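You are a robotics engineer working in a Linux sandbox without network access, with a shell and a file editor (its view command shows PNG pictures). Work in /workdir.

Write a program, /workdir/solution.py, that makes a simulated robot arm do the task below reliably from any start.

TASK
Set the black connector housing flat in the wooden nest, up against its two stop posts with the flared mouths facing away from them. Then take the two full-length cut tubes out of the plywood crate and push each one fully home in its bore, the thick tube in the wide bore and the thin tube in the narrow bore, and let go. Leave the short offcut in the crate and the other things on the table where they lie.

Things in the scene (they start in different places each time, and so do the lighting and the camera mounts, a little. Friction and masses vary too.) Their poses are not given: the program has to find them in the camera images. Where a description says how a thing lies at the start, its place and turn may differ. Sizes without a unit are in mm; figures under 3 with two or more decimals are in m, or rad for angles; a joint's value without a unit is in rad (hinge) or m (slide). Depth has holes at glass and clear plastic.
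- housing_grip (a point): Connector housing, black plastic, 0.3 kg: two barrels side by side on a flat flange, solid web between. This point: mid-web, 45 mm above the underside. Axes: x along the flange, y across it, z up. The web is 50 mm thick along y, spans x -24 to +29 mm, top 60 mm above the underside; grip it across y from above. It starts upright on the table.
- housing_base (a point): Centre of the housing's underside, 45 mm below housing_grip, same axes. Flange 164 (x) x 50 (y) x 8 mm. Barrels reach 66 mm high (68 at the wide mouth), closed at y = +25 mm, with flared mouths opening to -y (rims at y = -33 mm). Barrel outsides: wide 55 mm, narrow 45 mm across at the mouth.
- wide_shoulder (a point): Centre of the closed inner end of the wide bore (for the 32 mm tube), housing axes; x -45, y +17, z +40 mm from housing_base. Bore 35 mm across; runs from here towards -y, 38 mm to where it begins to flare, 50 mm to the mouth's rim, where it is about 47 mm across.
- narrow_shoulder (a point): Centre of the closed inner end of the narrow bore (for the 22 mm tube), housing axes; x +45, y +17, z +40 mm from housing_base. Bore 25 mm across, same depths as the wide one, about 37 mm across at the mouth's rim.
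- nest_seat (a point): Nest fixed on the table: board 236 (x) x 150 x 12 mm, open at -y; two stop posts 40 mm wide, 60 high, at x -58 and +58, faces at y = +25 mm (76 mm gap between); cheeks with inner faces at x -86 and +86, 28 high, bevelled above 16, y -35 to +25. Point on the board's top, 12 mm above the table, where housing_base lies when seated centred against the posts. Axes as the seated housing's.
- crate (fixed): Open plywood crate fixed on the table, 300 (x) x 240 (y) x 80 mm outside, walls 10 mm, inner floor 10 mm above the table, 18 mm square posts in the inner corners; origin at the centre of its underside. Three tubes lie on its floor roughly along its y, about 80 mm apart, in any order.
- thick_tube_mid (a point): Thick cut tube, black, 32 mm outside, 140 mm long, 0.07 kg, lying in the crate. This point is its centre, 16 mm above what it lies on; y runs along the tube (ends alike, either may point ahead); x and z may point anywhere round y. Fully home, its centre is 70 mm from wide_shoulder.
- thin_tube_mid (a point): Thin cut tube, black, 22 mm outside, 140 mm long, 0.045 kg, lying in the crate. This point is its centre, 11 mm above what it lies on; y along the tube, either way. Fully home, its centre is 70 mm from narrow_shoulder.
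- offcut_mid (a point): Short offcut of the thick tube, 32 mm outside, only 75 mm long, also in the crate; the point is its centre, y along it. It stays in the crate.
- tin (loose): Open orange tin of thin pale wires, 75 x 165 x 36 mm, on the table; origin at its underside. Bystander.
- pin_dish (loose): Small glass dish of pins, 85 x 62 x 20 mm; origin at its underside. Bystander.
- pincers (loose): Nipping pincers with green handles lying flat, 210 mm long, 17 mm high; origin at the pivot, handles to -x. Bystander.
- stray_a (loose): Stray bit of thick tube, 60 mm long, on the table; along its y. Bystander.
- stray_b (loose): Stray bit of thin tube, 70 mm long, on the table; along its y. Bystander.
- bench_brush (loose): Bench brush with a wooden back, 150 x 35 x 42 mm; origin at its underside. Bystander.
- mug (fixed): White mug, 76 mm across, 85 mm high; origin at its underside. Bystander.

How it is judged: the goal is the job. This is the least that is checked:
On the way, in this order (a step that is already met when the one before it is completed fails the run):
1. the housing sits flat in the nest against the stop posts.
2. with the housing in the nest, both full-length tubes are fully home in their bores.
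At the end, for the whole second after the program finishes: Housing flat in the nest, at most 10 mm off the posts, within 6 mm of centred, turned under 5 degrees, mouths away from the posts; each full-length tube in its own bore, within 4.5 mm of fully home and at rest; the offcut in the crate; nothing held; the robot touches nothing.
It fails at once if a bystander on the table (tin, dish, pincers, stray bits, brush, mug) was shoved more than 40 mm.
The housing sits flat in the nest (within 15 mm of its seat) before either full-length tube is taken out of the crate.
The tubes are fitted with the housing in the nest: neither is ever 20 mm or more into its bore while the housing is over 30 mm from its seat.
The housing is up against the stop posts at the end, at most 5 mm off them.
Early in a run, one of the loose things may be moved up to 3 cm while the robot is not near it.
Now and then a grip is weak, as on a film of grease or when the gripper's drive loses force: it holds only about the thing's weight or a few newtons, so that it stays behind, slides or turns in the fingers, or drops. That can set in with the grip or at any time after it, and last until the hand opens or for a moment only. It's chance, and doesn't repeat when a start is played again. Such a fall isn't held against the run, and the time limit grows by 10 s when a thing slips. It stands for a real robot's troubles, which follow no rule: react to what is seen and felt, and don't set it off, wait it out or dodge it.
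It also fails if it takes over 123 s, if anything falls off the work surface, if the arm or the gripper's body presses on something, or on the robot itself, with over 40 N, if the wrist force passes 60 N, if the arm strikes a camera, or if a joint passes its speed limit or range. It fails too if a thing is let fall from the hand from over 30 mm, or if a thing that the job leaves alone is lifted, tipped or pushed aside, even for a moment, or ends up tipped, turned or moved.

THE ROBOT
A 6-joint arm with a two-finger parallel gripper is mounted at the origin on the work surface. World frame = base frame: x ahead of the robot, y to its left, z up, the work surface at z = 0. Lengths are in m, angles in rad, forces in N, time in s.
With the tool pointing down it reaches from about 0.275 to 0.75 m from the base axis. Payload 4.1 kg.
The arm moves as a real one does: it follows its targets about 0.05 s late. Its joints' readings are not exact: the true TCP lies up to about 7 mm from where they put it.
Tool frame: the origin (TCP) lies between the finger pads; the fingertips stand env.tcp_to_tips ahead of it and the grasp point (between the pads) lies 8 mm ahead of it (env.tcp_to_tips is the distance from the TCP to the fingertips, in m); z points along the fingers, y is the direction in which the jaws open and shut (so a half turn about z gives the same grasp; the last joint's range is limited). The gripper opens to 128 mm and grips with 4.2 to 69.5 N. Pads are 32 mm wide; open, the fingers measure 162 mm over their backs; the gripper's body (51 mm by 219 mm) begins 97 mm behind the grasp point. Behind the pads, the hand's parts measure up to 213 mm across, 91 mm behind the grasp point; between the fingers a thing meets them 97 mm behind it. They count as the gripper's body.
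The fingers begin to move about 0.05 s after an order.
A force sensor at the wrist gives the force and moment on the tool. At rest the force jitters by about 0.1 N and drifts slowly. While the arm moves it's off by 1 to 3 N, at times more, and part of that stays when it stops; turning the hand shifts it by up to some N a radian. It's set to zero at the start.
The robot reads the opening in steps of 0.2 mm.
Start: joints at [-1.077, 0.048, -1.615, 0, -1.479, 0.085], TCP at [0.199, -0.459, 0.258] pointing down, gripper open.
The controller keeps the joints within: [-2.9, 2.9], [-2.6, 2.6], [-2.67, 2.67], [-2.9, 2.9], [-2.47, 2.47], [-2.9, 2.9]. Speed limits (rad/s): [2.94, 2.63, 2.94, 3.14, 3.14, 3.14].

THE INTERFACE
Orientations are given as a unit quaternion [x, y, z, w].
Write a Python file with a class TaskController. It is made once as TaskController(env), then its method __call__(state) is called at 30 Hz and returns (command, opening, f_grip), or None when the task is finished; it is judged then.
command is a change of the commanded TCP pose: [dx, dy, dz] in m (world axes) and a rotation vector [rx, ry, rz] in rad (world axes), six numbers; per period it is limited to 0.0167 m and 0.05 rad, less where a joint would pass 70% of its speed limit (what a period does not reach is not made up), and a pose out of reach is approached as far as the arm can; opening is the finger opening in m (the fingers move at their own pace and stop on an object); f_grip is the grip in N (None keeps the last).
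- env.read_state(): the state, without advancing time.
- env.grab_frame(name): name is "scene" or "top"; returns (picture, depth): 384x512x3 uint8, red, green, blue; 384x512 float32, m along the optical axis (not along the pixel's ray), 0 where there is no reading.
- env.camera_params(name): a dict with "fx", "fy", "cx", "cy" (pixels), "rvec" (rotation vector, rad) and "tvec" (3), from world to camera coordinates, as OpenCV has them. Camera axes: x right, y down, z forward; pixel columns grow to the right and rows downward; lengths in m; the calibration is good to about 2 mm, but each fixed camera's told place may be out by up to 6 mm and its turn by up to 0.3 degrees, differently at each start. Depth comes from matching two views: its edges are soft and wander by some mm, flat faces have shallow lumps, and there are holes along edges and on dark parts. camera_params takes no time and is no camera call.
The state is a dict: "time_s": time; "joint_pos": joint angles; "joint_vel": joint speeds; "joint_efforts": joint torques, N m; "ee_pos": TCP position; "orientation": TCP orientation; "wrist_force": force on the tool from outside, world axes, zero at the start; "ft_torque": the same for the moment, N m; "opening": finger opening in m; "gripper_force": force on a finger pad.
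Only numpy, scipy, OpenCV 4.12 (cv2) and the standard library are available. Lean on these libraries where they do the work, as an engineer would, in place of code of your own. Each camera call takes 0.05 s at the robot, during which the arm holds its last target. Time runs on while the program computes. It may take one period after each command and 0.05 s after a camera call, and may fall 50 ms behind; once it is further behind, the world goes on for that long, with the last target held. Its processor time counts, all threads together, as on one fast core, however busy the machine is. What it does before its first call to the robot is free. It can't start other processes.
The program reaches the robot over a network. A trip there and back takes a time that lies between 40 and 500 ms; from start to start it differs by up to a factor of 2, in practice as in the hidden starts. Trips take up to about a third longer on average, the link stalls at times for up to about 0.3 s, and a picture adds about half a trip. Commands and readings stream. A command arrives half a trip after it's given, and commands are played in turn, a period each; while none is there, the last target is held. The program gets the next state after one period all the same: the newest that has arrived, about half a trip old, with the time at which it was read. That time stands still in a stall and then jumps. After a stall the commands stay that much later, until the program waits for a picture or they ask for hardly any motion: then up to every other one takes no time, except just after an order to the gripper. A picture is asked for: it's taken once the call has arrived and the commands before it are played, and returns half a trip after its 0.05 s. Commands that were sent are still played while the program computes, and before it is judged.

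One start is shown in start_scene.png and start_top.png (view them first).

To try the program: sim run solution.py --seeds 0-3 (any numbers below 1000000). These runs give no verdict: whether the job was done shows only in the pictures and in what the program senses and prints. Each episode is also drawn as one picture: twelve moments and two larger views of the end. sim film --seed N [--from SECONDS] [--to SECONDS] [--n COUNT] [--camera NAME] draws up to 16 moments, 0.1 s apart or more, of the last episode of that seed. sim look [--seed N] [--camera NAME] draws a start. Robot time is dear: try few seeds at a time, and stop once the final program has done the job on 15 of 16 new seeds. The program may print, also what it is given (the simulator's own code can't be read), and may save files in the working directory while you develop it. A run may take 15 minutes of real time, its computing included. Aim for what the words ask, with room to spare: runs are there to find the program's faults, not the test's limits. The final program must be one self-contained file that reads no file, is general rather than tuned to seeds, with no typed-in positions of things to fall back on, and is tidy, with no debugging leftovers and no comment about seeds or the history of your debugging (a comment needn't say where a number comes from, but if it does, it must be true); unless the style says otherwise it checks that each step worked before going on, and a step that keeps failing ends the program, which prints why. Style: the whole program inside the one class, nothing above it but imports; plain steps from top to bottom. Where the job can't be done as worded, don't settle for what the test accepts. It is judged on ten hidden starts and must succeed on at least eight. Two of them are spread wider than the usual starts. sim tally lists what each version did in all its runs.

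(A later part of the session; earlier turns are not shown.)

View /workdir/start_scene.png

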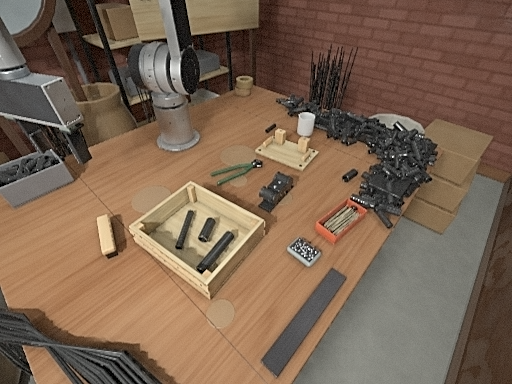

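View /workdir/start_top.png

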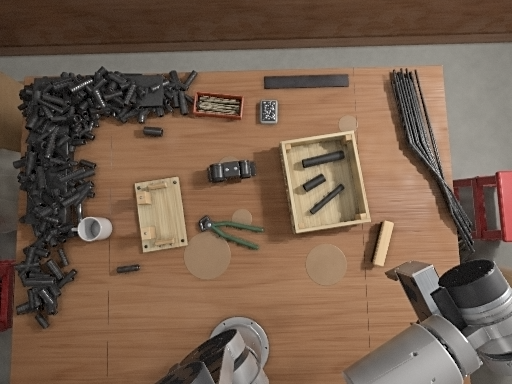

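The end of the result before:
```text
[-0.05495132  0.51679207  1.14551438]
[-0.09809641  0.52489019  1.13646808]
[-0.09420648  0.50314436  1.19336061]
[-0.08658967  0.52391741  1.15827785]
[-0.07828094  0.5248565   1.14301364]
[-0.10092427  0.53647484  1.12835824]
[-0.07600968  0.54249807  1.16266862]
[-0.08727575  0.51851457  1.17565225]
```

```bash
cd /workdir; sim run exp1.py --seeds 2; cat > a1.py <<'E'
import pickle,numpy as np,cv2
np.set_printoptions(precision=2,suppress=True,linewidth=200)
log,ims=pickle.load(open('data/exp1.pkl','rb'))
for i,(st,p,tag) in enumerate(log):
    if tag!='go' and (np.linalg.norm(st['wrist_force']-log[i-1][0]['wrist_force'])>.6 or i%12==0) or tag=='go' and i%10==0: print(i,tag,'%.2f'%st['time_s'],p*1e3,(st['ee_pos']-p)*1e3,st['wrist_force'],st['ft_torque'],'%.1f %.1f'%(st['opening']*1e3,st['gripper_force']))
cv2.imwrite('pics/a.png',np.vstack([np.hstack([cv2.resize(m[n][0][0][sl][:,:,::-1],None,fx=2,fy=2,interpolation=cv2.INTER_CUBIC) for m in ims]) for n,sl in(('top',np.s_[80:360,60:350]),('scene',np.s_[0:280,140:430]))]))
E
python3 a1.py
```

View /workdir/pics/a.png

```text
seed 2: ran (30.36 s)
  peaks (forces smoothed over 0.04 s; joint_speed as a share of its limit): {'wrist_N': 52.59, 'joint_speed': 0.58}
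seed 2 drawn, picture: /workdir/pics/film_9_2.png
1 run
0 go 0.00 [ 198.81 -458.58  257.46] [-0.07 -0.18  0.03] [0. 0. 0.] [-0.  0.  0.] 128.6 0.0
10 go 0.23 [ 206.54 -437.16  253.9 ] [ -7.57 -21.17   3.75] [-0.07 -0.19  0.13] [-0.01  0.    0.  ] 118.4 0.0
20 go 0.57 [ 226.31 -382.33  244.79] [-18.69 -50.89   8.07] [0.1  0.22 0.08] [-0.03  0.01  0.  ] 49.4 0.0
30 go 0.90 [ 255.94 -300.18  231.14] [-27.58 -75.11  12.65] [ 0.47 -1.29  0.48] [-0.03  0.   -0.  ] 0.4 0.0
40 go 1.24 [ 292.14 -199.8   214.45] [-33.05 -88.76  15.03] [-0.06 -0.05  0.09] [-0.02  0.01  0.  ] 0.4 0.0
50 go 1.57 [330.92 -92.28 196.58] [-36.26 -97.14  16.77] [-0.6   0.83  0.01] [ 0.   -0.   -0.01] 0.4 0.0
60 go 1.91 [367.97  10.47 179.51] [-33.39 -89.33  16.19] [-0.86 -0.21  1.42] [ 0.01  0.   -0.  ] 0.4 0.0
70 go 2.23 [399.21  97.07 165.11] [-29.74 -76.61  13.34] [-0.3   1.37 -0.58] [ 0.03 -0.02 -0.  ] 0.4 0.0
80 go 2.55 [421.16 157.95 154.99] [-22.62 -56.68   9.62] [-0.7   0.56  0.58] [ 0.05 -0.02 -0.01] 0.4 0.0
90 go 2.90 [431.41 186.38 150.27] [-10.32 -23.45   3.94] [-0.72  1.77 -0.49] [ 0.05 -0.03 -0.  ] 0.4 0.0
100 go 3.23 [433.   205.88 105.23] [ -1.41 -18.51  44.75] [ 0.16  0.38 -0.16] [ 0.06 -0.03 -0.01] 0.4 0.0
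109 z 3.54 [434.23 227.94  50.  ] [  3.22 -20.51  61.6 ] [2.07 1.43 1.52] [-0.   -0.03 -0.01] 0.4 0.0
110 z 4.28 [434.23 227.94  50.  ] [3.46 1.82 6.1 ] [0.2  0.8  0.13] [-0.    0.01  0.  ] 0.4 0.0
120 z 4.61 [434.23 227.94  50.  ] [3.39 1.77 5.94] [0.11 0.66 0.16] [ 0.    0.01 -0.01] 0.4 0.0
132 z 4.99 [434.23 227.94  49.2 ] [3.39 1.77 6.74] [0.08 0.81 0.15] [0.01 0.02 0.  ] 0.4 0.0
141 z 5.32 [434.23 227.94  48.  ] [2.02 0.89 5.07] [ 0.21  0.99 -0.34] [ 0.01 -0.01  0.  ] 0.4 0.0
144 z 5.41 [434.23 227.94  47.6 ] [0.89 0.17 2.95] [-0.43  1.26  0.01] [ 0.   -0.01 -0.01] 0.4 0.0
147 z 5.51 [434.23 227.94  47.2 ] [ 0.18 -0.29  1.57] [-0.59  0.68  0.02] [ 0.01 -0.   -0.  ] 0.4 0.0
156 z 5.80 [434.23 227.94  46.  ] [ 0.31 -0.2   1.57] [0.06 0.6  0.25] [ 0.   -0.01  0.  ] 0.4 0.0
168 z 6.20 [434.23 227.94  44.4 ] [-0.   -0.07  1.24] [0.23 0.91 0.07] [ 0.01 -0.01 -0.  ] 0.4 0.0
180 z 6.58 [434.23 227.94  42.8 ] [-0.   -0.05  1.31] [ 0.07  0.53 -0.1 ] [ 0.   -0.02  0.  ] 0.4 0.0
192 z 7.01 [434.23 227.94  41.2 ] [-0.   -0.05  1.21] [0.13 0.76 0.17] [ 0.01 -0.01 -0.  ] 0.4 0.0
204 z 7.40 [434.23 227.94  39.6 ] [-0.   -0.05  1.24] [-0.26  0.78  0.17] [ 0.01 -0.01  0.  ] 0.4 0.0
216 z 7.81 [434.23 227.94  38.  ] [-0.01 -0.05  1.21] [-0.22  0.69 -0.01] [ 0.02 -0.01 -0.01] 0.4 0.0
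228 z 8.21 [434.23 227.94  36.4 ] [-0.01 -0.05  1.21] [-0.16  0.72  0.01] [ 0.02 -0.01  0.  ] 0.4 0.0
240 z 8.59 [434.23 227.94  34.8 ] [-0.01 -0.05  1.27] [ 0.11  0.58 -0.2 ] [ 0.01 -0.01  0.  ] 0.4 0.0
252 z 9.01 [434.23 227.94  33.2 ] [-0.04 -0.01  1.2 ] [-0.12  0.75  0.13] [ 0.01 -0.   -0.  ] 0.4 0.0
261 z 9.31 [434.23 227.94  32.  ] [-0.03 -0.    1.23] [-0.74  0.36  4.49] [-0.01  0.16  0.01] 0.4 2.3
262 z 9.33 [434.23 227.94  31.87] [-0.03 -0.    1.34] [-1.4   0.28  8.21] [0.03 0.23 0.01] 0.4 4.1
263 z 9.37 [434.23 227.94  31.87] [-0.03 -0.    1.31] [-1.88  0.38 11.3 ] [0.05 0.32 0.01] 0.4 5.7
264 z 9.41 [434.23 227.94  31.87] [-0.03 -0.    1.3 ] [-2.57 -0.02 12.98] [0.   0.46 0.01] 0.4 6.4
265 z 9.44 [434.23 227.94  31.87] [-0.02 -0.    1.3 ] [-2.88 -0.35 13.61] [-0.06  0.57  0.02] 0.4 6.8
266 z 9.47 [434.23 227.94  31.87] [-0.02  0.    1.3 ] [-3.33 -0.4  14.53] [-0.09  0.66  0.03] 0.4 7.2
267 z 9.52 [434.23 227.94  31.87] [-0.02  0.    1.28] [-4.27 -0.72 18.28] [-0.12  0.84  0.03] 0.4 9.0
268 z 9.54 [434.23 227.94  31.87] [-0.02  0.    1.27] [-4.67 -0.95 20.31] [-0.13  0.92  0.03] 0.4 10.2
269 z 9.57 [434.23 227.94  31.87] [-0.02  0.    1.26] [-5.29 -1.07 23.41] [-0.14  1.06  0.04] 0.4 11.7
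270 z 9.62 [434.23 227.94  31.87] [-0.01  0.01  1.24] [-5.79 -1.52 26.16] [-0.27  1.16  0.03] 0.4 13.1
274 z 9.72 [434.23 227.94  31.87] [-0.01  0.01  1.24] [-6.22 -2.72 25.93] [-0.54  1.26  0.02] 0.4 13.0
276 z 9.80 [434.23 227.94  31.87] [-0.01  0.01  1.25] [-6.07 -2.68 26.17] [-0.53  1.26  0.02] 0.4 13.0
288 z 10.20 [434.23 227.94  36.39] [-0.01  0.01 -3.28] [-6.25 -2.66 26.26] [-0.52  1.26  0.02] 0.4 13.0
291 z 10.30 [434.48 227.92  37.19] [-0.26  0.03 -4.07] [-5.57 -2.54 23.8 ] [-0.5   1.14  0.02] 0.4 11.9
292 z 10.33 [435.19 227.88  38.12] [-0.97  0.07 -4.95] [-3.14 -1.48 14.56] [-0.33  0.61  0.02] 0.4 7.2
293 z 10.36 [436.29 227.82  39.57] [-2.09  0.13 -6.34] [-0.94 -0.84  5.91] [-0.22  0.18  0.  ] 0.4 2.9
294 z 10.40 [437.68 227.74  41.4 ] [-3.53  0.19 -7.94] [-0.14  0.82 -0.17] [ 0.03 -0.02 -0.01] 0.4 0.0
300 z 10.61 [444.22 227.38  50.  ] [-10.26   0.43 -13.24] [ 0.05  0.55 -0.43] [ 0.02 -0.01 -0.  ] 0.4 0.0
304 x 10.74 [444.22 227.38  50.  ] [-7.14  0.12 -7.66] [-0.41  0.71 -0.68] [ 0.01  0.04 -0.  ] 0.4 0.0
306 x 10.82 [444.22 227.38  50.  ] [-1.87  0.71 -1.99] [0.09 0.13 0.55] [ 0.01 -0.03 -0.01] 0.4 0.0
308 x 10.87 [444.22 227.38  50.  ] [1.48 1.34 1.14] [0.48 0.42 0.93] [ 0.02 -0.08  0.  ] 0.4 0.0
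309 x 10.90 [444.22 227.38  50.  ] [2.99 1.68 2.37] [0.95 0.74 1.58] [ 0.02 -0.08 -0.  ] 0.4 0.0
310 x 10.94 [444.22 227.38  50.  ] [3.61 1.8  2.77] [0.89 0.89 0.67] [ 0.05 -0.11  0.01] 0.4 0.0
312 x 11.01 [444.22 227.38  50.  ] [2.31 0.99 1.72] [0.18 0.61 0.37] [ 0.03 -0.02  0.  ] 0.4 0.0
315 x 11.11 [444.22 227.38  50.  ] [-0.35 -0.67 -0.34] [-0.76  0.77  0.08] [-0.01  0.02  0.  ] 0.4 0.0
318 x 11.21 [444.22 227.38  50.  ] [-0.9  -0.99 -0.8 ] [0.23 0.74 0.32] [ 0.02 -0.02 -0.01] 0.4 0.0
324 x 11.41 [445.02 227.33  50.  ] [-1.82 -0.72 -0.8 ] [-0.02  0.81  0.25] [ 0.02 -0.01 -0.  ] 0.4 0.0
336 x 11.80 [446.61 227.25  50.  ] [-1.7   0.41 -0.2 ] [-0.15  0.91  0.24] [ 0.02 -0.01 -0.  ] 0.4 0.0
348 x 12.21 [448.21 227.16  50.  ] [-1.28  0.07 -0.02] [ 0.19  0.61 -0.08] [ 0.01 -0.01 -0.01] 0.4 0.0
360 x 12.61 [449.81 227.07  50.  ] [-1.25  0.06 -0.01] [-0.15  0.43 -0.19] [ 0.01 -0.01 -0.01] 0.4 0.0
372 x 13.01 [451.41 226.98  50.  ] [-1.24  0.06 -0.  ] [-0.11  0.79 -0.1 ] [ 0.01 -0.01 -0.01] 0.4 0.0
384 x 13.42 [453.   226.89  50.  ] [-1.21  0.06 -0.  ] [-0.35  0.54  0.08] [ 0.01 -0.   -0.01] 0.4 0.0
396 x 13.82 [454.6 226.8  50. ] [-1.21  0.06 -0.  ] [0.01 0.59 0.08] [ 0.01 -0.01 -0.01] 0.4 0.0
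408 x 14.20 [456.2  226.71  50.  ] [-1.27  0.06 -0.  ] [-0.09  0.64 -0.08] [ 0.01 -0.01 -0.  ] 0.4 0.0
420 x 14.61 [457.8  226.62  50.  ] [-1.28  0.05 -0.01] [-1.29  1.37  0.44] [0.11 0.25 0.02] 0.4 0.7
421 x 14.64 [457.93 226.61  50.  ] [-1.4   0.02 -0.02] [-2.43  2.59  0.8 ] [0.31 0.43 0.04] 0.4 1.2
422 x 14.68 [458.06 226.61  50.  ] [-1.53 -0.01 -0.04] [-3.3   2.75  1.43] [0.39 0.6  0.06] 0.4 1.7
423 x 14.71 [458.2 226.6  50. ] [-1.65 -0.01 -0.04] [-4.39  3.26  2.72] [0.5  0.82 0.08] 0.4 2.3
424 x 14.74 [458.33 226.59  50.  ] [-1.77 -0.01 -0.04] [-5.69  3.56  3.59] [0.58 1.04 0.09] 0.4 2.9
425 x 14.78 [458.46 226.58  50.  ] [-1.89 -0.01 -0.04] [-6.77  3.93  3.92] [0.67 1.23 0.12] 0.4 3.4
427 x 14.84 [458.73 226.57  50.  ] [-2.15 -0.01 -0.04] [-8.26  4.26  4.84] [0.76 1.52 0.12] 0.4 4.2
428 x 14.88 [458.86 226.56  50.  ] [-2.28 -0.01 -0.04] [-8.93  4.35  5.58] [0.78 1.64 0.13] 0.4 4.5
429 x 14.90 [458.99 226.55  50.  ] [-2.42 -0.   -0.04] [-9.43  4.45  6.27] [0.78 1.74 0.14] 0.4 4.8
430 x 14.94 [458.99 226.55  50.  ] [-2.42 -0.   -0.04] [-10.34   4.43   6.9 ] [0.8  1.9  0.14] 0.4 5.3
431 x 14.98 [458.99 226.55  50.  ] [-2.41 -0.01 -0.04] [-11.37   4.56   7.73] [0.84 2.07 0.15] 0.4 5.7
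432 x 15.00 [458.99 226.55  50.  ] [-2.41 -0.01 -0.04] [-11.6    4.78   7.99] [0.86 2.14 0.15] 0.4 5.9
433 x 15.03 [458.99 226.55  50.  ] [-2.41 -0.01 -0.04] [-12.29   4.75   8.41] [0.86 2.23 0.16] 0.4 6.2
434 x 15.07 [458.99 226.55  50.  ] [-2.41 -0.01 -0.04] [-13.33   4.93   9.49] [0.91 2.45 0.16] 0.4 6.7
435 x 15.11 [458.99 226.55  50.  ] [-2.41 -0.02 -0.04] [-14.17   5.12  10.06] [0.93 2.58 0.18] 0.4 7.1
436 x 15.13 [458.99 226.55  50.  ] [-2.41 -0.02 -0.04] [-14.65   4.99  10.74] [0.94 2.68 0.18] 0.4 7.4
437 x 15.18 [458.99 226.55  50.  ] [-2.41 -0.02 -0.04] [-15.62   5.36  11.29] [0.98 2.85 0.19] 0.4 7.9
440 x 15.28 [458.99 226.55  50.  ] [-2.42 -0.03 -0.07] [-16.13   4.95  11.88] [0.91 2.98 0.19] 0.4 8.2
441 x 15.31 [458.99 226.55  50.  ] [-2.42 -0.04 -0.09] [-15.19   4.89  10.48] [0.9  2.82 0.18] 0.4 7.8
444 x 15.42 [458.99 226.55  50.  ] [-2.42 -0.04 -0.09] [-15.31   4.88  10.4 ] [0.9  2.81 0.19] 0.4 7.7
456 x 15.80 [454.12 226.83  50.  ] [ 2.45 -0.32 -0.09] [-15.22   4.93  10.55] [0.9  2.83 0.18] 0.4 7.7
460 go 15.94 [449.47 218.83  52.06] [ 7.    7.65 -2.35] [-3.96  2.02  2.81] [0.25 0.73 0.05] 0.4 2.1
470 go 16.27 [443.2  185.31  60.  ] [ 6.01 32.71 -8.84] [ 1.44  2.59 -0.42] [ 0.19 -0.13 -0.  ] 0.4 0.0
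478 y 16.53 [486.36 174.95  60.  ] [-53.67  10.02   3.6 ] [-3.75  0.11  0.24] [ 0.01  0.32 -0.01] 0.4 0.0
479 y 16.57 [486.36 174.95  60.  ] [-48.48  10.22   4.74] [-3.01  0.26  0.79] [ 0.07  0.28 -0.  ] 0.4 0.0
480 y 16.61 [486.36 174.95  60.  ] [-38.88   9.81   5.52] [-2.16  1.66  0.41] [0.08 0.19 0.  ] 0.4 0.0
481 y 16.64 [486.36 174.95  60.  ] [-29.48   8.78   5.56] [-1.05  1.06  0.37] [ 0.06  0.09 -0.  ] 0.4 0.0
483 y 16.70 [486.36 174.95  60.  ] [-12.24   5.91   4.26] [0.08 0.65 0.74] [ 0.   -0.14  0.  ] 0.4 0.0
484 y 16.74 [486.36 174.95  60.  ] [-1.78  3.71  2.44] [ 1.63 -0.15  1.1 ] [-0.04 -0.25  0.01] 0.4 0.0
485 y 16.77 [486.36 174.95  60.  ] [4.16 2.26 0.66] [ 2.62 -0.23 -0.02] [-0.05 -0.34 -0.01] 0.4 0.0
486 y 16.79 [486.36 174.95  60.  ] [ 6.07  1.69 -0.27] [ 3.4  -0.18 -0.1 ] [-0.03 -0.36  0.01] 0.4 0.0
490 y 16.94 [486.36 174.95  60.  ] [-1.12 -1.37 -4.5 ] [-0.84  0.4  -0.47] [-0.01  0.07  0.  ] 0.4 0.0
491 y 16.98 [486.36 174.95  60.  ] [-3.46 -1.59 -3.2 ] [-1.11  0.34 -1.32] [-0.    0.1   0.01] 0.4 0.0
492 y 17.02 [486.36 174.95  60.  ] [-4.05 -1.4  -1.62] [-0.33  0.58 -0.23] [ 0.    0.08 -0.  ] 0.4 0.0
494 y 17.07 [486.36 174.95  60.  ] [-3.28 -0.61  1.25] [0.33 1.15 0.66] [ 0.02  0.   -0.  ] 0.4 0.0
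504 y 17.41 [486.42 176.14  60.  ] [-1.76 -0.95  2.43] [-0.21  0.89 -0.15] [ 0.01 -0.01  0.  ] 0.4 0.0
516 y 17.82 [486.51 177.74  60.  ] [-0.46 -1.19  0.04] [ 0.1   0.63 -0.01] [-0.   -0.01 -0.01] 0.4 0.0
528 y 18.21 [486.6  179.34  60.  ] [ 0.02 -1.14  0.14] [0.02 0.62 0.14] [ 0.   -0.01  0.  ] 0.4 0.0
540 y 18.60 [486.69 180.94  60.  ] [ 0.1  -1.18  0.  ] [-0.06  0.8  -0.17] [ 0.01 -0.01 -0.01] 0.4 0.0
552 y 18.97 [486.78 182.53  60.  ] [-0.06 -1.38  0.  ] [ 0.    1.01 -0.04] [ 0.01 -0.   -0.  ] 0.4 0.0
564 y 19.41 [486.87 184.13  60.  ] [-0.16 -1.9   0.02] [-0.18  0.7  -0.32] [ 0.   -0.01 -0.01] 0.4 0.0
576 y 19.82 [486.96 185.73  60.  ] [-0.13 -1.77 -0.02] [-0.05  0.6  -0.04] [ 0.01 -0.02 -0.01] 0.4 0.0
588 y 20.21 [487.05 187.33  60.  ] [-0.12 -1.8   0.  ] [-0.2   0.73 -0.19] [ 0.01 -0.01 -0.  ] 0.4 0.0
600 y 20.61 [487.14 188.92  60.  ] [-0.12 -1.8   0.  ] [ 0.04  0.74 -0.08] [ 0.02 -0.02 -0.  ] 0.4 0.0
612 y 21.01 [487.23 190.52  60.  ] [-0.12 -1.8   0.  ] [0.09 0.75 0.07] [ 0.01 -0.02 -0.01] 0.4 0.0
624 y 21.42 [487.32 192.12  60.  ] [-0.12 -1.77  0.  ] [ 0.12  0.82 -0.11] [0.01 0.   0.01] 0.4 0.0
636 y 21.81 [487.41 193.72  60.  ] [-0.12 -1.8   0.  ] [-0.09  0.59 -0.18] [ 0.01 -0.01  0.01] 0.4 0.0
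648 y 22.20 [487.49 195.31  60.  ] [-0.12 -1.83  0.  ] [-0.15  0.61  0.15] [ 0.01 -0.   -0.  ] 0.4 0.0
660 y 22.60 [487.58 196.91  60.  ] [-0.12 -1.83  0.  ] [-0.12  0.2  -0.16] [ 0.02 -0.01 -0.  ] 0.4 0.0
672 y 23.00 [487.67 198.51  60.  ] [-0.12 -1.83  0.  ] [-0.31  0.45  0.21] [ 0.01  0.   -0.01] 0.4 0.0
675 y 23.12 [487.7  198.91  60.  ] [-0.13 -1.78  0.  ] [-0.1  -0.67  0.21] [-0.23 -0.04  0.01] 0.4 0.6
676 y 23.14 [487.7  199.04  60.  ] [-0.15 -1.88 -0.  ] [ 0.96 -2.94  0.52] [-0.71 -0.25  0.01] 0.4 1.7
677 y 23.18 [487.71 199.17  60.  ] [-0.17 -1.99 -0.01] [ 1.84 -5.23  1.03] [-1.17 -0.39  0.02] 0.4 2.9
680 y 23.27 [487.73 199.57  60.  ] [-0.2  -2.38 -0.01] [ 1.24 -6.35  1.36] [-1.37 -0.3   0.03] 0.4 3.4
682 y 23.34 [487.75 199.84  60.  ] [-0.22 -2.64 -0.  ] [ 1.39 -7.47  2.01] [-1.6  -0.31  0.03] 0.4 4.0
684 y 23.41 [487.76 200.11  60.  ] [-0.23 -2.89  0.  ] [ 1.4  -8.63  2.25] [-1.86 -0.31  0.04] 0.4 4.7
685 y 23.44 [487.76 200.11  60.  ] [-0.23 -2.89  0.  ] [ 1.21 -9.49  2.68] [-1.99 -0.31  0.04] 0.4 5.0
686 y 23.48 [487.76 200.11  60.  ] [-0.24 -2.89  0.  ] [  1.24 -10.07   2.82] [-2.12 -0.33  0.04] 0.4 5.3
687 y 23.51 [487.76 200.11  60.  ] [-0.24 -2.89  0.01] [  1.27 -10.7    2.96] [-2.24 -0.32  0.04] 0.4 5.6
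688 y 23.54 [487.76 200.11  60.  ] [-0.24 -2.88  0.01] [  1.3  -11.39   3.22] [-2.37 -0.33  0.05] 0.4 6.0
689 y 23.58 [487.76 200.11  60.  ] [-0.24 -2.88  0.01] [  1.43 -12.34   3.44] [-2.53 -0.33  0.05] 0.4 6.4
692 y 23.68 [487.76 200.11  60.  ] [-0.24 -2.87  0.02] [  1.45 -13.74   4.09] [-2.88 -0.32  0.06] 0.4 7.2
693 y 23.72 [487.76 200.11  60.  ] [-0.24 -2.87  0.02] [  1.24 -14.75   4.38] [-3.06 -0.33  0.06] 0.4 7.6
696 y 23.81 [487.76 200.11  60.  ] [-0.25 -2.86  0.03] [  1.12 -16.6    4.98] [-3.4  -0.33  0.06] 0.4 8.5
698 y 23.88 [487.76 200.11  60.  ] [-0.25 -2.86  0.03] [  1.17 -17.12   5.58] [-3.5  -0.29  0.08] 0.4 8.8
708 y 24.21 [487.58 196.84  60.  ] [-0.06  0.41  0.03] [  1.02 -16.9    5.7 ] [-3.48 -0.29  0.07] 0.4 8.8
720 go 24.61 [482.33 188.69  60.  ] [ 4.74  7.13 -0.27] [-0.    0.41 -0.12] [-0.01  0.    0.  ] 0.4 0.0
730 go 24.95 [463.09 164.67  60.  ] [19.69 16.43  0.16] [ 11.44 -22.84   2.05] [-4.99 -2.26 -0.07] 31.2 12.0
740 go 25.27 [435.13 129.77  60.  ] [26.03 34.21 -0.23] [-1.27 -1.36 -0.63] [-0.14  0.13 -0.01] 32.0 0.0
750 go 25.61 [406.73  94.31  60.  ] [33.35 42.93 -1.05] [-0.11  0.5  -0.05] [-0.    0.02 -0.01] 32.0 0.0
760 go 25.95 [386.3   68.81  60.  ] [24.73 31.4   0.16] [-0.37 -0.09 -0.19] [0.   0.   0.01] 32.0 0.0
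770 go 26.27 [379.86  60.37  60.41] [ 9.92 12.59 -0.03] [-1.14 -0.5  -0.3 ] [-0.01  0.01 -0.01] 32.0 0.0
780 go 27.43 [384.59  22.66 104.99] [ -6.1   36.68 -44.67] [-0.98  0.69 -1.01] [ 0.1  -0.02 -0.  ] 39.2 0.0
790 go 27.77 [393.55 -48.67 189.32] [-10.93  64.59 -78.02] [-0.09  0.33 -1.5 ] [ 0.06 -0.02  0.01] 109.5 0.0
800 go 28.10 [399.61 -96.93 246.37] [ -5.25  40.13 -46.96] [-0.32 -0.04  1.14] [-0.02 -0.02  0.01] 128.0 0.0
```

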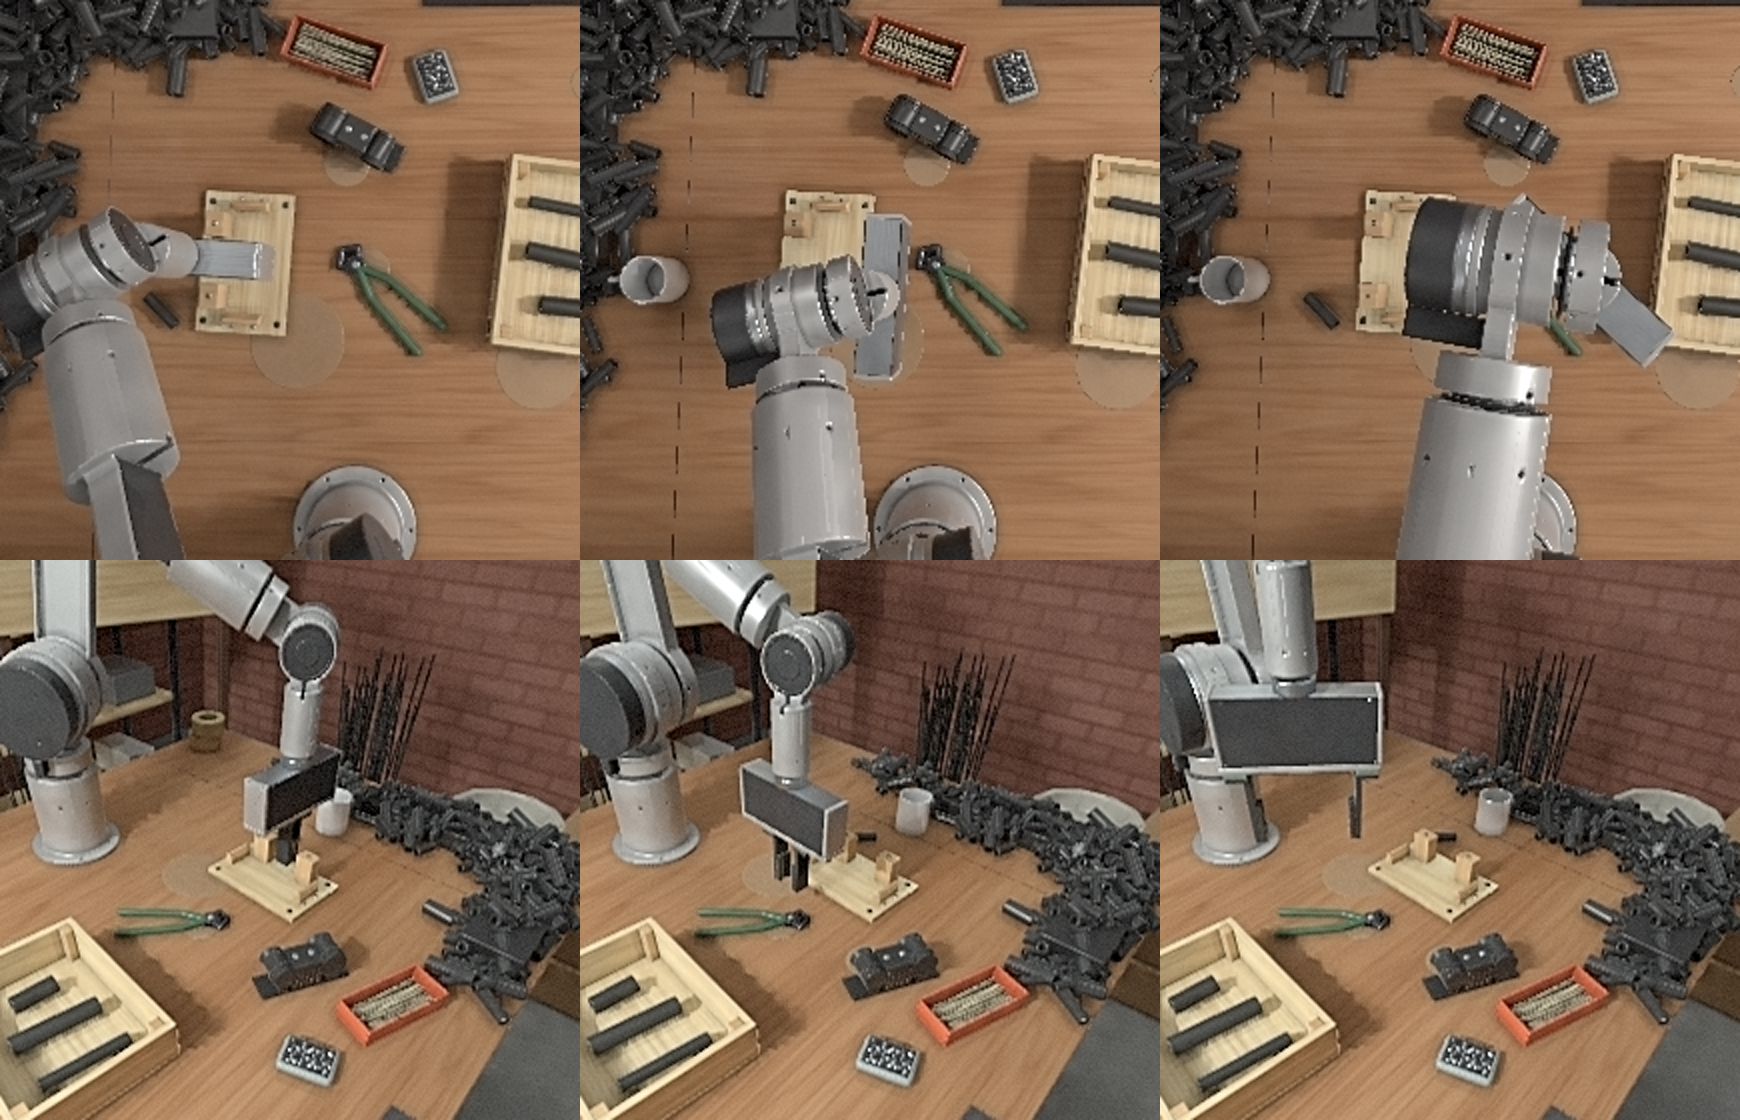

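```bash
cd /workdir; cat > percep.py <<'E'
import cv2
import numpy as np
from scipy import ndimage
from scipy.optimize import least_squares
from scipy.spatial.transform import Rotation


class TaskController:
    CELL = 0.004
    MAP_ORIGIN = np.array([0.10, -0.62])
    MAP_SHAPE = (190, 310)
    BOARD_TOP = 0.012
    SCREWS = np.array([[x, y, 0.001] for x in (-0.100, 0.100) for y in (-0.062, 0.062)])
    TUBE_LENGTH = 0.140

    # ------------------------------------------------------------------ geometry

    @staticmethod
    def turn(yaw, pitch=0.0):
        return Rotation.from_euler("yz", [pitch, yaw]).as_matrix()

    def place(self, pose, local):
        """World points of points given in the axes of pose = (x, y, z, yaw)."""
        return np.asarray(local) @ self.turn(*pose[3:]).T + pose[:3]

    def local(self, pose, points):
        return (np.asarray(points) - pose[:3]) @ self.turn(*pose[3:])

    @staticmethod
    def wrap(angle, period=2 * np.pi):
        return (angle + period / 2) % period - period / 2

    @staticmethod
    def box(xs, ys, zs):
        return np.array([[x, y, z] for x in xs for y in ys for z in zs])

    @staticmethod
    def circle(radius):
        angles = np.linspace(0, 2 * np.pi, 20, endpoint=False)
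        return radius * np.c_[np.cos(angles), np.sin(angles)]

    def housing_parts(self):
        """The housing as convex point sets, in its own axes."""
        parts = [self.box((-0.082, 0.082), (-0.025, 0.025), (0, 0.008)),
                 self.box((-0.024, 0.029), (-0.025, 0.025), (0, 0.060))]
        for x, barrel, mouth in ((-0.045, 0.026, 0.0275), (0.045, 0.021, 0.0225)):
            rings = [[x + u, y, 0.040 + v] for y, radius in ((0.025, barrel), (-0.033, mouth))
                     for u, v in self.circle(radius)]
            parts += [np.array(rings), self.box((x - 0.015, x + 0.015), (-0.025, 0.025), (0, 0.040))]
        return parts

    def tube_parts(self, diameter):
        """A tube as one convex point set; its axis is x."""
        return [np.array([[end * self.TUBE_LENGTH / 2, u, v] for end in (-1, 1) for u, v in self.circle(diameter / 2)])]

    # ------------------------------------------------------------------ cameras

    @staticmethod
    def rays(camera, u, v):
        return np.stack([(u - camera["cx"]) / camera["fx"], (v - camera["cy"]) / camera["fy"],
                         np.ones_like(u, float)], -1) @ camera["R"]

    @staticmethod
    def project(camera, points):
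        seen = (points - camera["centre"]) @ camera["R"].T
        return seen[..., :2] / seen[..., 2:] * [camera["fx"], camera["fy"]] + [camera["cx"], camera["cy"]]

    def cloud(self, camera, depth):
        v, u = np.indices(depth.shape)
        depth = np.where(depth > 0, depth * camera["scale"], np.nan)
        return camera["centre"] + self.rays(camera, u, v) * depth[..., None]

    def level_camera(self, name, depth):
        """The told calibration, tilted and raised so that the table comes out as the plane z = 0."""
        camera = dict(self.env.camera_params(name), scale=1.0)
        camera["R"] = Rotation.from_rotvec(camera["rvec"]).as_matrix()
        camera["centre"] = -camera["R"].T @ camera["tvec"]
        points = self.cloud(camera, depth)[::4, ::4].reshape(-1, 3)
        points = points[(abs(points - [0.45, 0, 0]) < [0.3, 0.5, 0.025]).all(1)]
        terms = np.c_[points[:, :2] - camera["centre"][:2], np.ones(len(points))]
        plane = np.array([0, 0, np.median(points[:, 2])])
        for band in (0.008, 0.005, 0.004, 0.004):
            flat = abs(terms @ plane - points[:, 2]) < band
            plane = np.linalg.lstsq(terms[flat], points[flat, 2], rcond=None)[0]
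        tilt = Rotation.from_rotvec([-plane[1], plane[0], 0]).as_matrix()
        camera["R"] = camera["R"] @ tilt.T
        camera["centre"][2] = -np.mean((points[flat] - camera["centre"]) @ tilt[2])
        return camera

    def look(self, name):
        """Take a picture; returns its camera, grey image, 3-D points and how black each pixel is (0 to 1)."""
        picture, depth = self.env.grab_frame(name)
        if name not in self.cameras:
            self.cameras[name] = self.level_camera(name, depth)
        camera = self.cameras[name]
        points = self.cloud(camera, depth)
        picture = picture.astype(np.float32)
        grey = picture.mean(2)
        warmth = (picture[..., 0] - picture[..., 2]) / (picture[..., 0] + picture[..., 2] + 20)
        table = (abs(points - [0.45, 0, 0]) < [0.3, 0.5, 0.005]).all(2)
        black = np.clip((0.62 - warmth / np.median(warmth[table])) / 0.35, 0, 1)
        return {"camera": camera, "grey": grey, "points": points, "black": black}

    def grid(self):
        """World x and y of the cells of the table maps."""
        return np.indices(self.MAP_SHAPE) * self.CELL + self.MAP_ORIGIN[:, None, None]

    def height_map(self, view):
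        points = view["points"].reshape(-1, 3)
        points = points[points[:, 2] > -0.03]
        cells = np.rint((points[:, :2] - self.MAP_ORIGIN) / self.CELL).astype(int)
        inside = ((cells >= 0) & (cells < self.MAP_SHAPE)).all(1)
        heights = np.full(self.MAP_SHAPE, -np.inf, np.float32)
        np.maximum.at(heights, tuple(cells[inside].T), points[inside, 2].astype(np.float32))
        nearest = ndimage.distance_transform_edt(np.isinf(heights), return_distances=False, return_indices=True)
        return cv2.medianBlur(heights[tuple(nearest)], 3)

    def black_map(self, view, z):
        """The black pixels, laid on the table map as if they were at height z."""
        x, y = self.grid()
        uv = self.project(view["camera"], np.stack([x, y, np.zeros_like(x) + z], -1)).astype(np.float32)
        return cv2.remap(view["black"], uv, None, cv2.INTER_LINEAR)

    def search(self, image, kernel, half, yaws):
        """Where kernel(x, y), turned by each of yaws, correlates best with a table map: (score, x, y, yaw)."""
        n = round(half / self.CELL)
        u, v = np.mgrid[-n:n + 1, -n:n + 1] * self.CELL
        found = []
        for yaw in yaws:
            weights = kernel(u * np.cos(yaw) + v * np.sin(yaw), v * np.cos(yaw) - u * np.sin(yaw))
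            scores = cv2.filter2D(image, -1, weights.astype(np.float32), borderType=cv2.BORDER_CONSTANT)
            cell = np.unravel_index(scores.argmax(), scores.shape)
            found.append((scores[cell], *(self.MAP_ORIGIN + np.array(cell) * self.CELL), yaw))
        return max(found)

    @staticmethod
    def contrast(inner, outer, penalty=1.0):
        """Kernel giving the mean over inner less penalty times the mean over the rest of outer."""
        ring = outer & ~inner
        return inner / inner.sum() - penalty * ring / ring.sum()

    def outline(self, camera, parts, pose, corner, shape):
        """Soft silhouette of parts at pose, in the image window of the given shape at corner (u, v)."""
        canvas = np.zeros((4 * shape[0], 4 * shape[1]), np.uint8)
        for part in parts:
            uv = (self.project(camera, self.place(pose, part)) - corner + 0.5) * 4 - 0.5
            cv2.fillConvexPoly(canvas, cv2.convexHull(np.rint(uv * 16).astype(np.int32)), 255, cv2.LINE_8, 4)
        return cv2.GaussianBlur(cv2.resize(canvas, shape[::-1], interpolation=cv2.INTER_AREA) / 255, (0, 0), 1.0)

    def fit_outline(self, view, parts, pose):
        """Shift and turn parts on the level until they cover the black pixels; returns the pose and its misfit."""
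        camera = view["camera"]
        uv = self.project(camera, self.place(pose, np.vstack(parts)))
        corner = np.maximum(uv.min(0).astype(int) - 7, 0)
        end = uv.max(0).astype(int) + 8
        seen = cv2.GaussianBlur(view["black"][corner[1]:end[1], corner[0]:end[0]], (0, 0), 0.8)
        steps = np.eye(len(pose))[[0, 1, 3]] * [[0.001], [0.001], [0.02]]

        def errors(change):
            return (self.outline(camera, parts, pose + change @ steps, corner, seen.shape) - seen).ravel()

        def slopes(change):
            return np.stack([(errors(change + step) - errors(change - step)) / 2 for step in np.eye(3)], 1)

        fit = least_squares(errors, np.zeros(3), slopes, method="lm", x_scale=1.0, max_nfev=8)
        drawn = fit.fun + seen.ravel()
        return pose + fit.x @ steps, np.sum(fit.fun[drawn > 0.01] ** 2) / drawn.sum()

    # ------------------------------------------------------------------ finding things

    def find_nest(self, view):
        """Find the board and posts by their heights, then the exact pose by the four corner screws."""
        def kernel(x, y):
            board = (abs(x) < 0.116) & (abs(y) < 0.073)
            posts = (abs(abs(x) - 0.058) < 0.018) & (abs(y - 0.040) < 0.014)
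            bare = board & (abs(x) < 0.080) & ((y < 0.015) | (abs(x) < 0.028))
            return self.contrast(posts, posts | bare, 2.0)

        heights = self.height_map(view)
        wood = np.clip(heights, 0, 0.072) * (self.black_map(view, heights) < 0.5) * (heights < 0.1)
        score, x, y, yaw = self.search((wood + 0.03 * (wood < 0.006)).astype(np.float32), kernel, 0.11,
                                       np.radians(np.arange(0, 360, 6)))
        pose = np.array([x, y, self.BOARD_TOP, yaw])
        camera = view["camera"]
        around = cv2.morphologyEx(view["grey"], cv2.MORPH_CLOSE, np.ones((7, 7)))
        spots = np.clip(1 - view["grey"] / (around + 1) - 0.15, 0, 1)
        soft = cv2.GaussianBlur(spots, (0, 0), 1.0)
        guesses = np.array([pose + [dx, dy, 0, dyaw] for dx in np.arange(-5, 6) * 0.002
                            for dy in np.arange(-5, 6) * 0.002 for dyaw in np.arange(-6, 7) * 0.025])
        cos, sin = np.cos(guesses[:, 3:]), np.sin(guesses[:, 3:])
        sx, sy, sz = self.SCREWS.T
        pixels = self.project(camera, guesses[:, None, :3] + np.stack([cos * sx - sin * sy, sin * sx + cos * sy, sz + 0 * cos], -1))
        strength = ndimage.map_coordinates(soft, [pixels[..., 1], pixels[..., 0]], order=1)
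        best = np.sqrt(strength).sum(1).argmax()
        screws = []
        for u, v in np.rint(pixels[best]).astype(int):
            dv, du = ndimage.center_of_mass(spots[v - 2:v + 3, u - 2:u + 3] + 1e-6)
            ray = self.rays(camera, np.array(u - 2 + du), np.array(v - 2 + dv))
            screws.append(camera["centre"] + ray * (self.BOARD_TOP + sz[0] - camera["centre"][2]) / ray[2])
        screws, model = np.array(screws) @ [1, 1j, 0], sx + 1j * sy
        similarity = np.vdot(model, screws) / np.vdot(model, model)
        centre = screws.mean()
        misfit = abs(centre + similarity * model - screws).max()
        print('nest',round(score,4),strength[best].round(2),round(misfit*1e3,1),abs(similarity).round(4),(guesses[best]-pose).round(3))
        # The screws' spacing is a better measure of the camera's height than its depth readings are.
        camera["scale"] /= abs(similarity)
        camera["centre"][2] /= abs(similarity)
        centre = camera["centre"][:2] + ([centre.real, centre.imag] - camera["centre"][:2]) / abs(similarity)
        return np.array([*centre, self.BOARD_TOP, self.wrap(np.angle(similarity))])

    def find_housing(self, view):
        def kernel(x, y):
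            return self.contrast((abs(x) < 0.066) & (abs(y) < 0.025), (abs(x) < 0.100) & (abs(y) < 0.052), 1.5)

        heights = self.height_map(view)
        tall = np.clip((heights - 0.035) / 0.015, 0, 1) * (heights < 0.11) * self.black_map(view, heights)
        score, x, y, yaw = self.search(tall.astype(np.float32), kernel, 0.115, np.radians(np.arange(0, 180, 8)))
        pose = np.array([x, y, 0, yaw])
        points = self.local(pose, view["points"].reshape(-1, 3))
        web = (abs(points[:, :2]) < 0.016).all(1)
        pose[2] = np.median(points[web, 2]) - 0.060
        z=pose[2];pose[2]=0
        fits = [self.fit_outline(view, self.housing_parts(), pose + [0, 0, 0, flip]) for flip in (0, np.pi)]
        out=[]
        for p,m in fits:
            q=self.local(p, view["points"].reshape(-1, 3))
            h=[np.mean(q[(abs(q[:,0]-x)<.016)&(abs(q[:,1]+.004)<.02),2]) for x in(-.045,.045)]
            out.append((round(m,4),round((h[0]-h[1])*1e3,1)))
        print('housing',round(score,2),round(z*1e3,1),np.array(out).ravel())
        return min(fits,key=lambda f:f[1])[0]

    def find_tube(self, view, diameter, free):
        def kernel(x, y):
            return self.contrast((abs(x) < 0.068) & (abs(y) < diameter / 2 - 0.001),
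                                 (abs(x) < 0.084) & (abs(y) < diameter / 2 + 0.010))

        z = 0.010 + diameter / 2
        score, x, y, yaw = self.search(self.black_map(view, z) * free, kernel, 0.09, np.radians(np.arange(0, 180, 5)))
        pose, misfit = self.fit_outline(view, self.tube_parts(diameter), np.array([x, y, z, yaw]))
        q = self.local(pose, view["points"].reshape(-1, 3))
        q=q[(abs(q[:,0])<.06)&(abs(q[:,1])<.005)]
        print('tube',diameter,round(score,2),round(misfit,3),pose.round(4),np.polyfit(q[:,0],q[:,2]-diameter/2,1).round(4))
        return pose
E
cat > t1.py <<'E'
import pickle,glob,time,numpy as np,cv2
from percep import TaskController as T
class Env:
    def __init__(s,d,i=0):s.d=d;s.i=i
    def grab_frame(s,n):return s.d[n][s.i]
    def camera_params(s,n):return s.d[n+'_p']
def draw(c,v,items,centre,w=50,k=4):
    im=cv2.resize(c.env.grab_frame('top')[0][:,:,::-1],None,fx=k,fy=k,interpolation=cv2.INTER_CUBIC)
    b=cv2.resize((v['black']*255).astype('u1'),None,fx=k,fy=k,interpolation=cv2.INTER_CUBIC);b=cv2.cvtColor(b,cv2.COLOR_GRAY2BGR)
    for parts,p in items:
        o=c.outline(v['camera'],parts,p,np.array([0,0]),(384,512));o=cv2.resize(o,None,fx=k,fy=k,interpolation=cv2.INTER_CUBIC)>.5
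        for a in(im,b):cv2.drawContours(a,cv2.findContours(o.astype('u1'),cv2.RETR_LIST,1)[0],-1,(0,0,255),1)
    u,vv=(c.project(v['camera'],centre)*k).astype(int)
    return np.hstack([a[vv-w*k:vv+w*k,u-w*k:u+w*k] for a in(im,b)])
rows=[]
for f in sorted(glob.glob('data/cap*')):
    c=T();c.env=Env(pickle.load(open(f,'rb')));c.cameras={}
    t=time.time();v=c.look('top');t1=time.time();n=c.find_nest(v);t2=time.time();c.env.i=1;v=c.look('top');h=c.find_housing(v);t3=time.time()
    x,y=c.grid();free=((x>.25)&(x<.65)&(y<0)&(y>-.4)).astype('f4')
    tb=[(c.tube_parts(d),c.find_tube(v,d,free)) for d in(.032,.022)]
    print(n.round(4),h.round(4),np.diff([t,t1,t2,t3,time.time()]).round(2));print()
    rows.append(np.hstack([draw(c,v,[(c.housing_parts(),h)],h[:3]+[0,0,.03],35,6),cv2.resize(draw(c,v,tb,tb[0][1][:3]/2+tb[1][1][:3]/2),(840,420))]))
cv2.imwrite('pics/a.png',np.vstack(rows[:4]));cv2.imwrite('pics/b.png',np.vstack(rows[4:]))
E
OMP_NUM_THREADS=1 python3 t1.py
```

View /workdir/pics/b.png

```text
nest 0.0413 [0.39 0.41 0.33 0.35] 0.3 1.0004 [-0.004  0.     0.    -0.05 ]
housing 0.83 -1.3 [ 0.1672 -6.1     0.1418  6.7   ]
tube 0.032 0.47 0.101 [ 0.4403 -0.3555  0.026   1.3127] [ 0.0186 -0.0009]
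tube 0.022 0.52 0.086 [ 0.4372 -0.3565  0.021   1.3551] [0.023  0.0095]
[ 0.4312  0.1878  0.012  -0.0565] [ 6.4180e-01 -1.0000e-04  0.0000e+00  4.2076e+00] [0.03 0.24 0.15 0.22]

nest 0.0399 [0.46 0.41 0.32 0.44] 0.2 1.0075 [ 0.    -0.002  0.     0.075]
housing 0.82 -0.9 [ 0.2064 -2.5     0.1659  3.2   ]
tube 0.032 0.64 0.146 [ 0.3495 -0.2597  0.026   1.6636] [-0.0165 -0.0019]
tube 0.022 0.75 0.017 [ 0.3493 -0.2596  0.021   1.6757] [-0.0221  0.008 ]
[0.4317 0.2834 0.012  0.0697] [0.6486 0.0867 0.     5.1937] [0.02 0.24 0.16 0.23]

nest 0.0405 [0.32 0.37 0.32 0.41] 0.4 0.9982 [-0.004  0.002  0.    -0.025]
housing 0.83 2.0 [ 0.1784 -7.3     0.1418  9.4   ]
tube 0.032 0.53 0.239 [ 0.496  -0.3308  0.026   1.4677] [ 0.0303 -0.0007]
tube 0.022 0.68 0.077 [ 0.4965 -0.3312  0.021   1.4409] [0.0246 0.0093]
[ 0.5564  0.3147  0.012  -0.1259] [0.5445 0.1368 0.     5.9804] [0.02 0.26 0.15 0.24]

nest 0.0407 [0.36 0.41 0.28 0.34] 0.2 0.9994 [ 0.    -0.002  0.     0.025]
housing 0.84 -2.1 [ 0.122  -5.      0.1048  5.2   ]
tube 0.032 0.5 0.067 [ 0.4331 -0.298   0.026   1.453 ] [ 0.0102 -0.0014]
tube 0.022 0.52 0.078 [ 0.3553 -0.2872  0.021   1.3214] [-0.0101 -0.008 ]
[0.4047 0.3103 0.012  0.0302] [0.5561 0.0922 0.     4.3835] [0.02 0.24 0.15 0.23]

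nest 0.0425 [0.35 0.37 0.3  0.35] 0.4 0.9992 [ 0.004 -0.002  0.     0.   ]
housing 0.78 -1.6 [  0.1025 -12.3      0.0836  13.1   ]
tube 0.032 0.61 0.164 [ 0.593  -0.3159  0.026   1.5503] [ 0.0036 -0.0038]
tube 0.022 0.77 0.045 [ 0.5924 -0.3167  0.021   1.5637] [0.0076 0.0061]
[0.556  0.2696 0.012  0.0072] [0.5965 0.0889 0.     3.9289] [0.02 0.25 0.16 0.25]

nest 0.0426 [0.35 0.39 0.41 0.4 ] 0.1 1.0038 [-0.004 -0.002  0.    -0.025]
housing 0.66 -9.2 [  0.208  -11.2      0.2166  11.8   ]
tube 0.032 0.56 0.135 [ 0.4799 -0.2992  0.026   1.488 ] [ 0.0877 -0.0039]
tube 0.022 0.59 0.052 [ 0.478  -0.3     0.021   1.5156] [0.1063 0.0071]
[0.6032 0.3807 0.012  0.08  ] [0.8456 0.3149 0.     1.7664] [0.02 0.25 0.16 0.24]

nest 0.0427 [0.36 0.44 0.33 0.4 ] 0.3 1.0011 [0. 0. 0. 0.]
housing 0.81 -0.4 [ 0.1275 -8.9     0.1077  9.3   ]
tube 0.032 0.56 0.186 [ 0.4423 -0.17    0.026   1.3506] [-0.0111 -0.0054]
tube 0.022 0.66 0.076 [ 0.44   -0.1693  0.021   1.3867] [-0.0071  0.0058]
[ 0.5194  0.2905  0.012  -0.0057] [0.5465 0.0869 0.     4.1167] [0.02 0.23 0.15 0.24]

nest 0.0428 [0.32 0.37 0.35 0.43] 0.3 0.9967 [0.   0.   0.   0.05]
housing 0.87 0.3 [ 0.139  -5.7     0.1081  4.8   ]
tube 0.032 0.59 0.182 [ 0.5627 -0.1315  0.026   1.3923] [ 0.0603 -0.0061]
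tube 0.022 0.73 0.045 [ 0.5646 -0.1331  0.021   1.3992] [0.0282 0.0054]
[0.5808 0.2298 0.012  0.0498] [0.6012 0.0816 0.     6.1708] [0.03 0.24 0.15 0.23]
```

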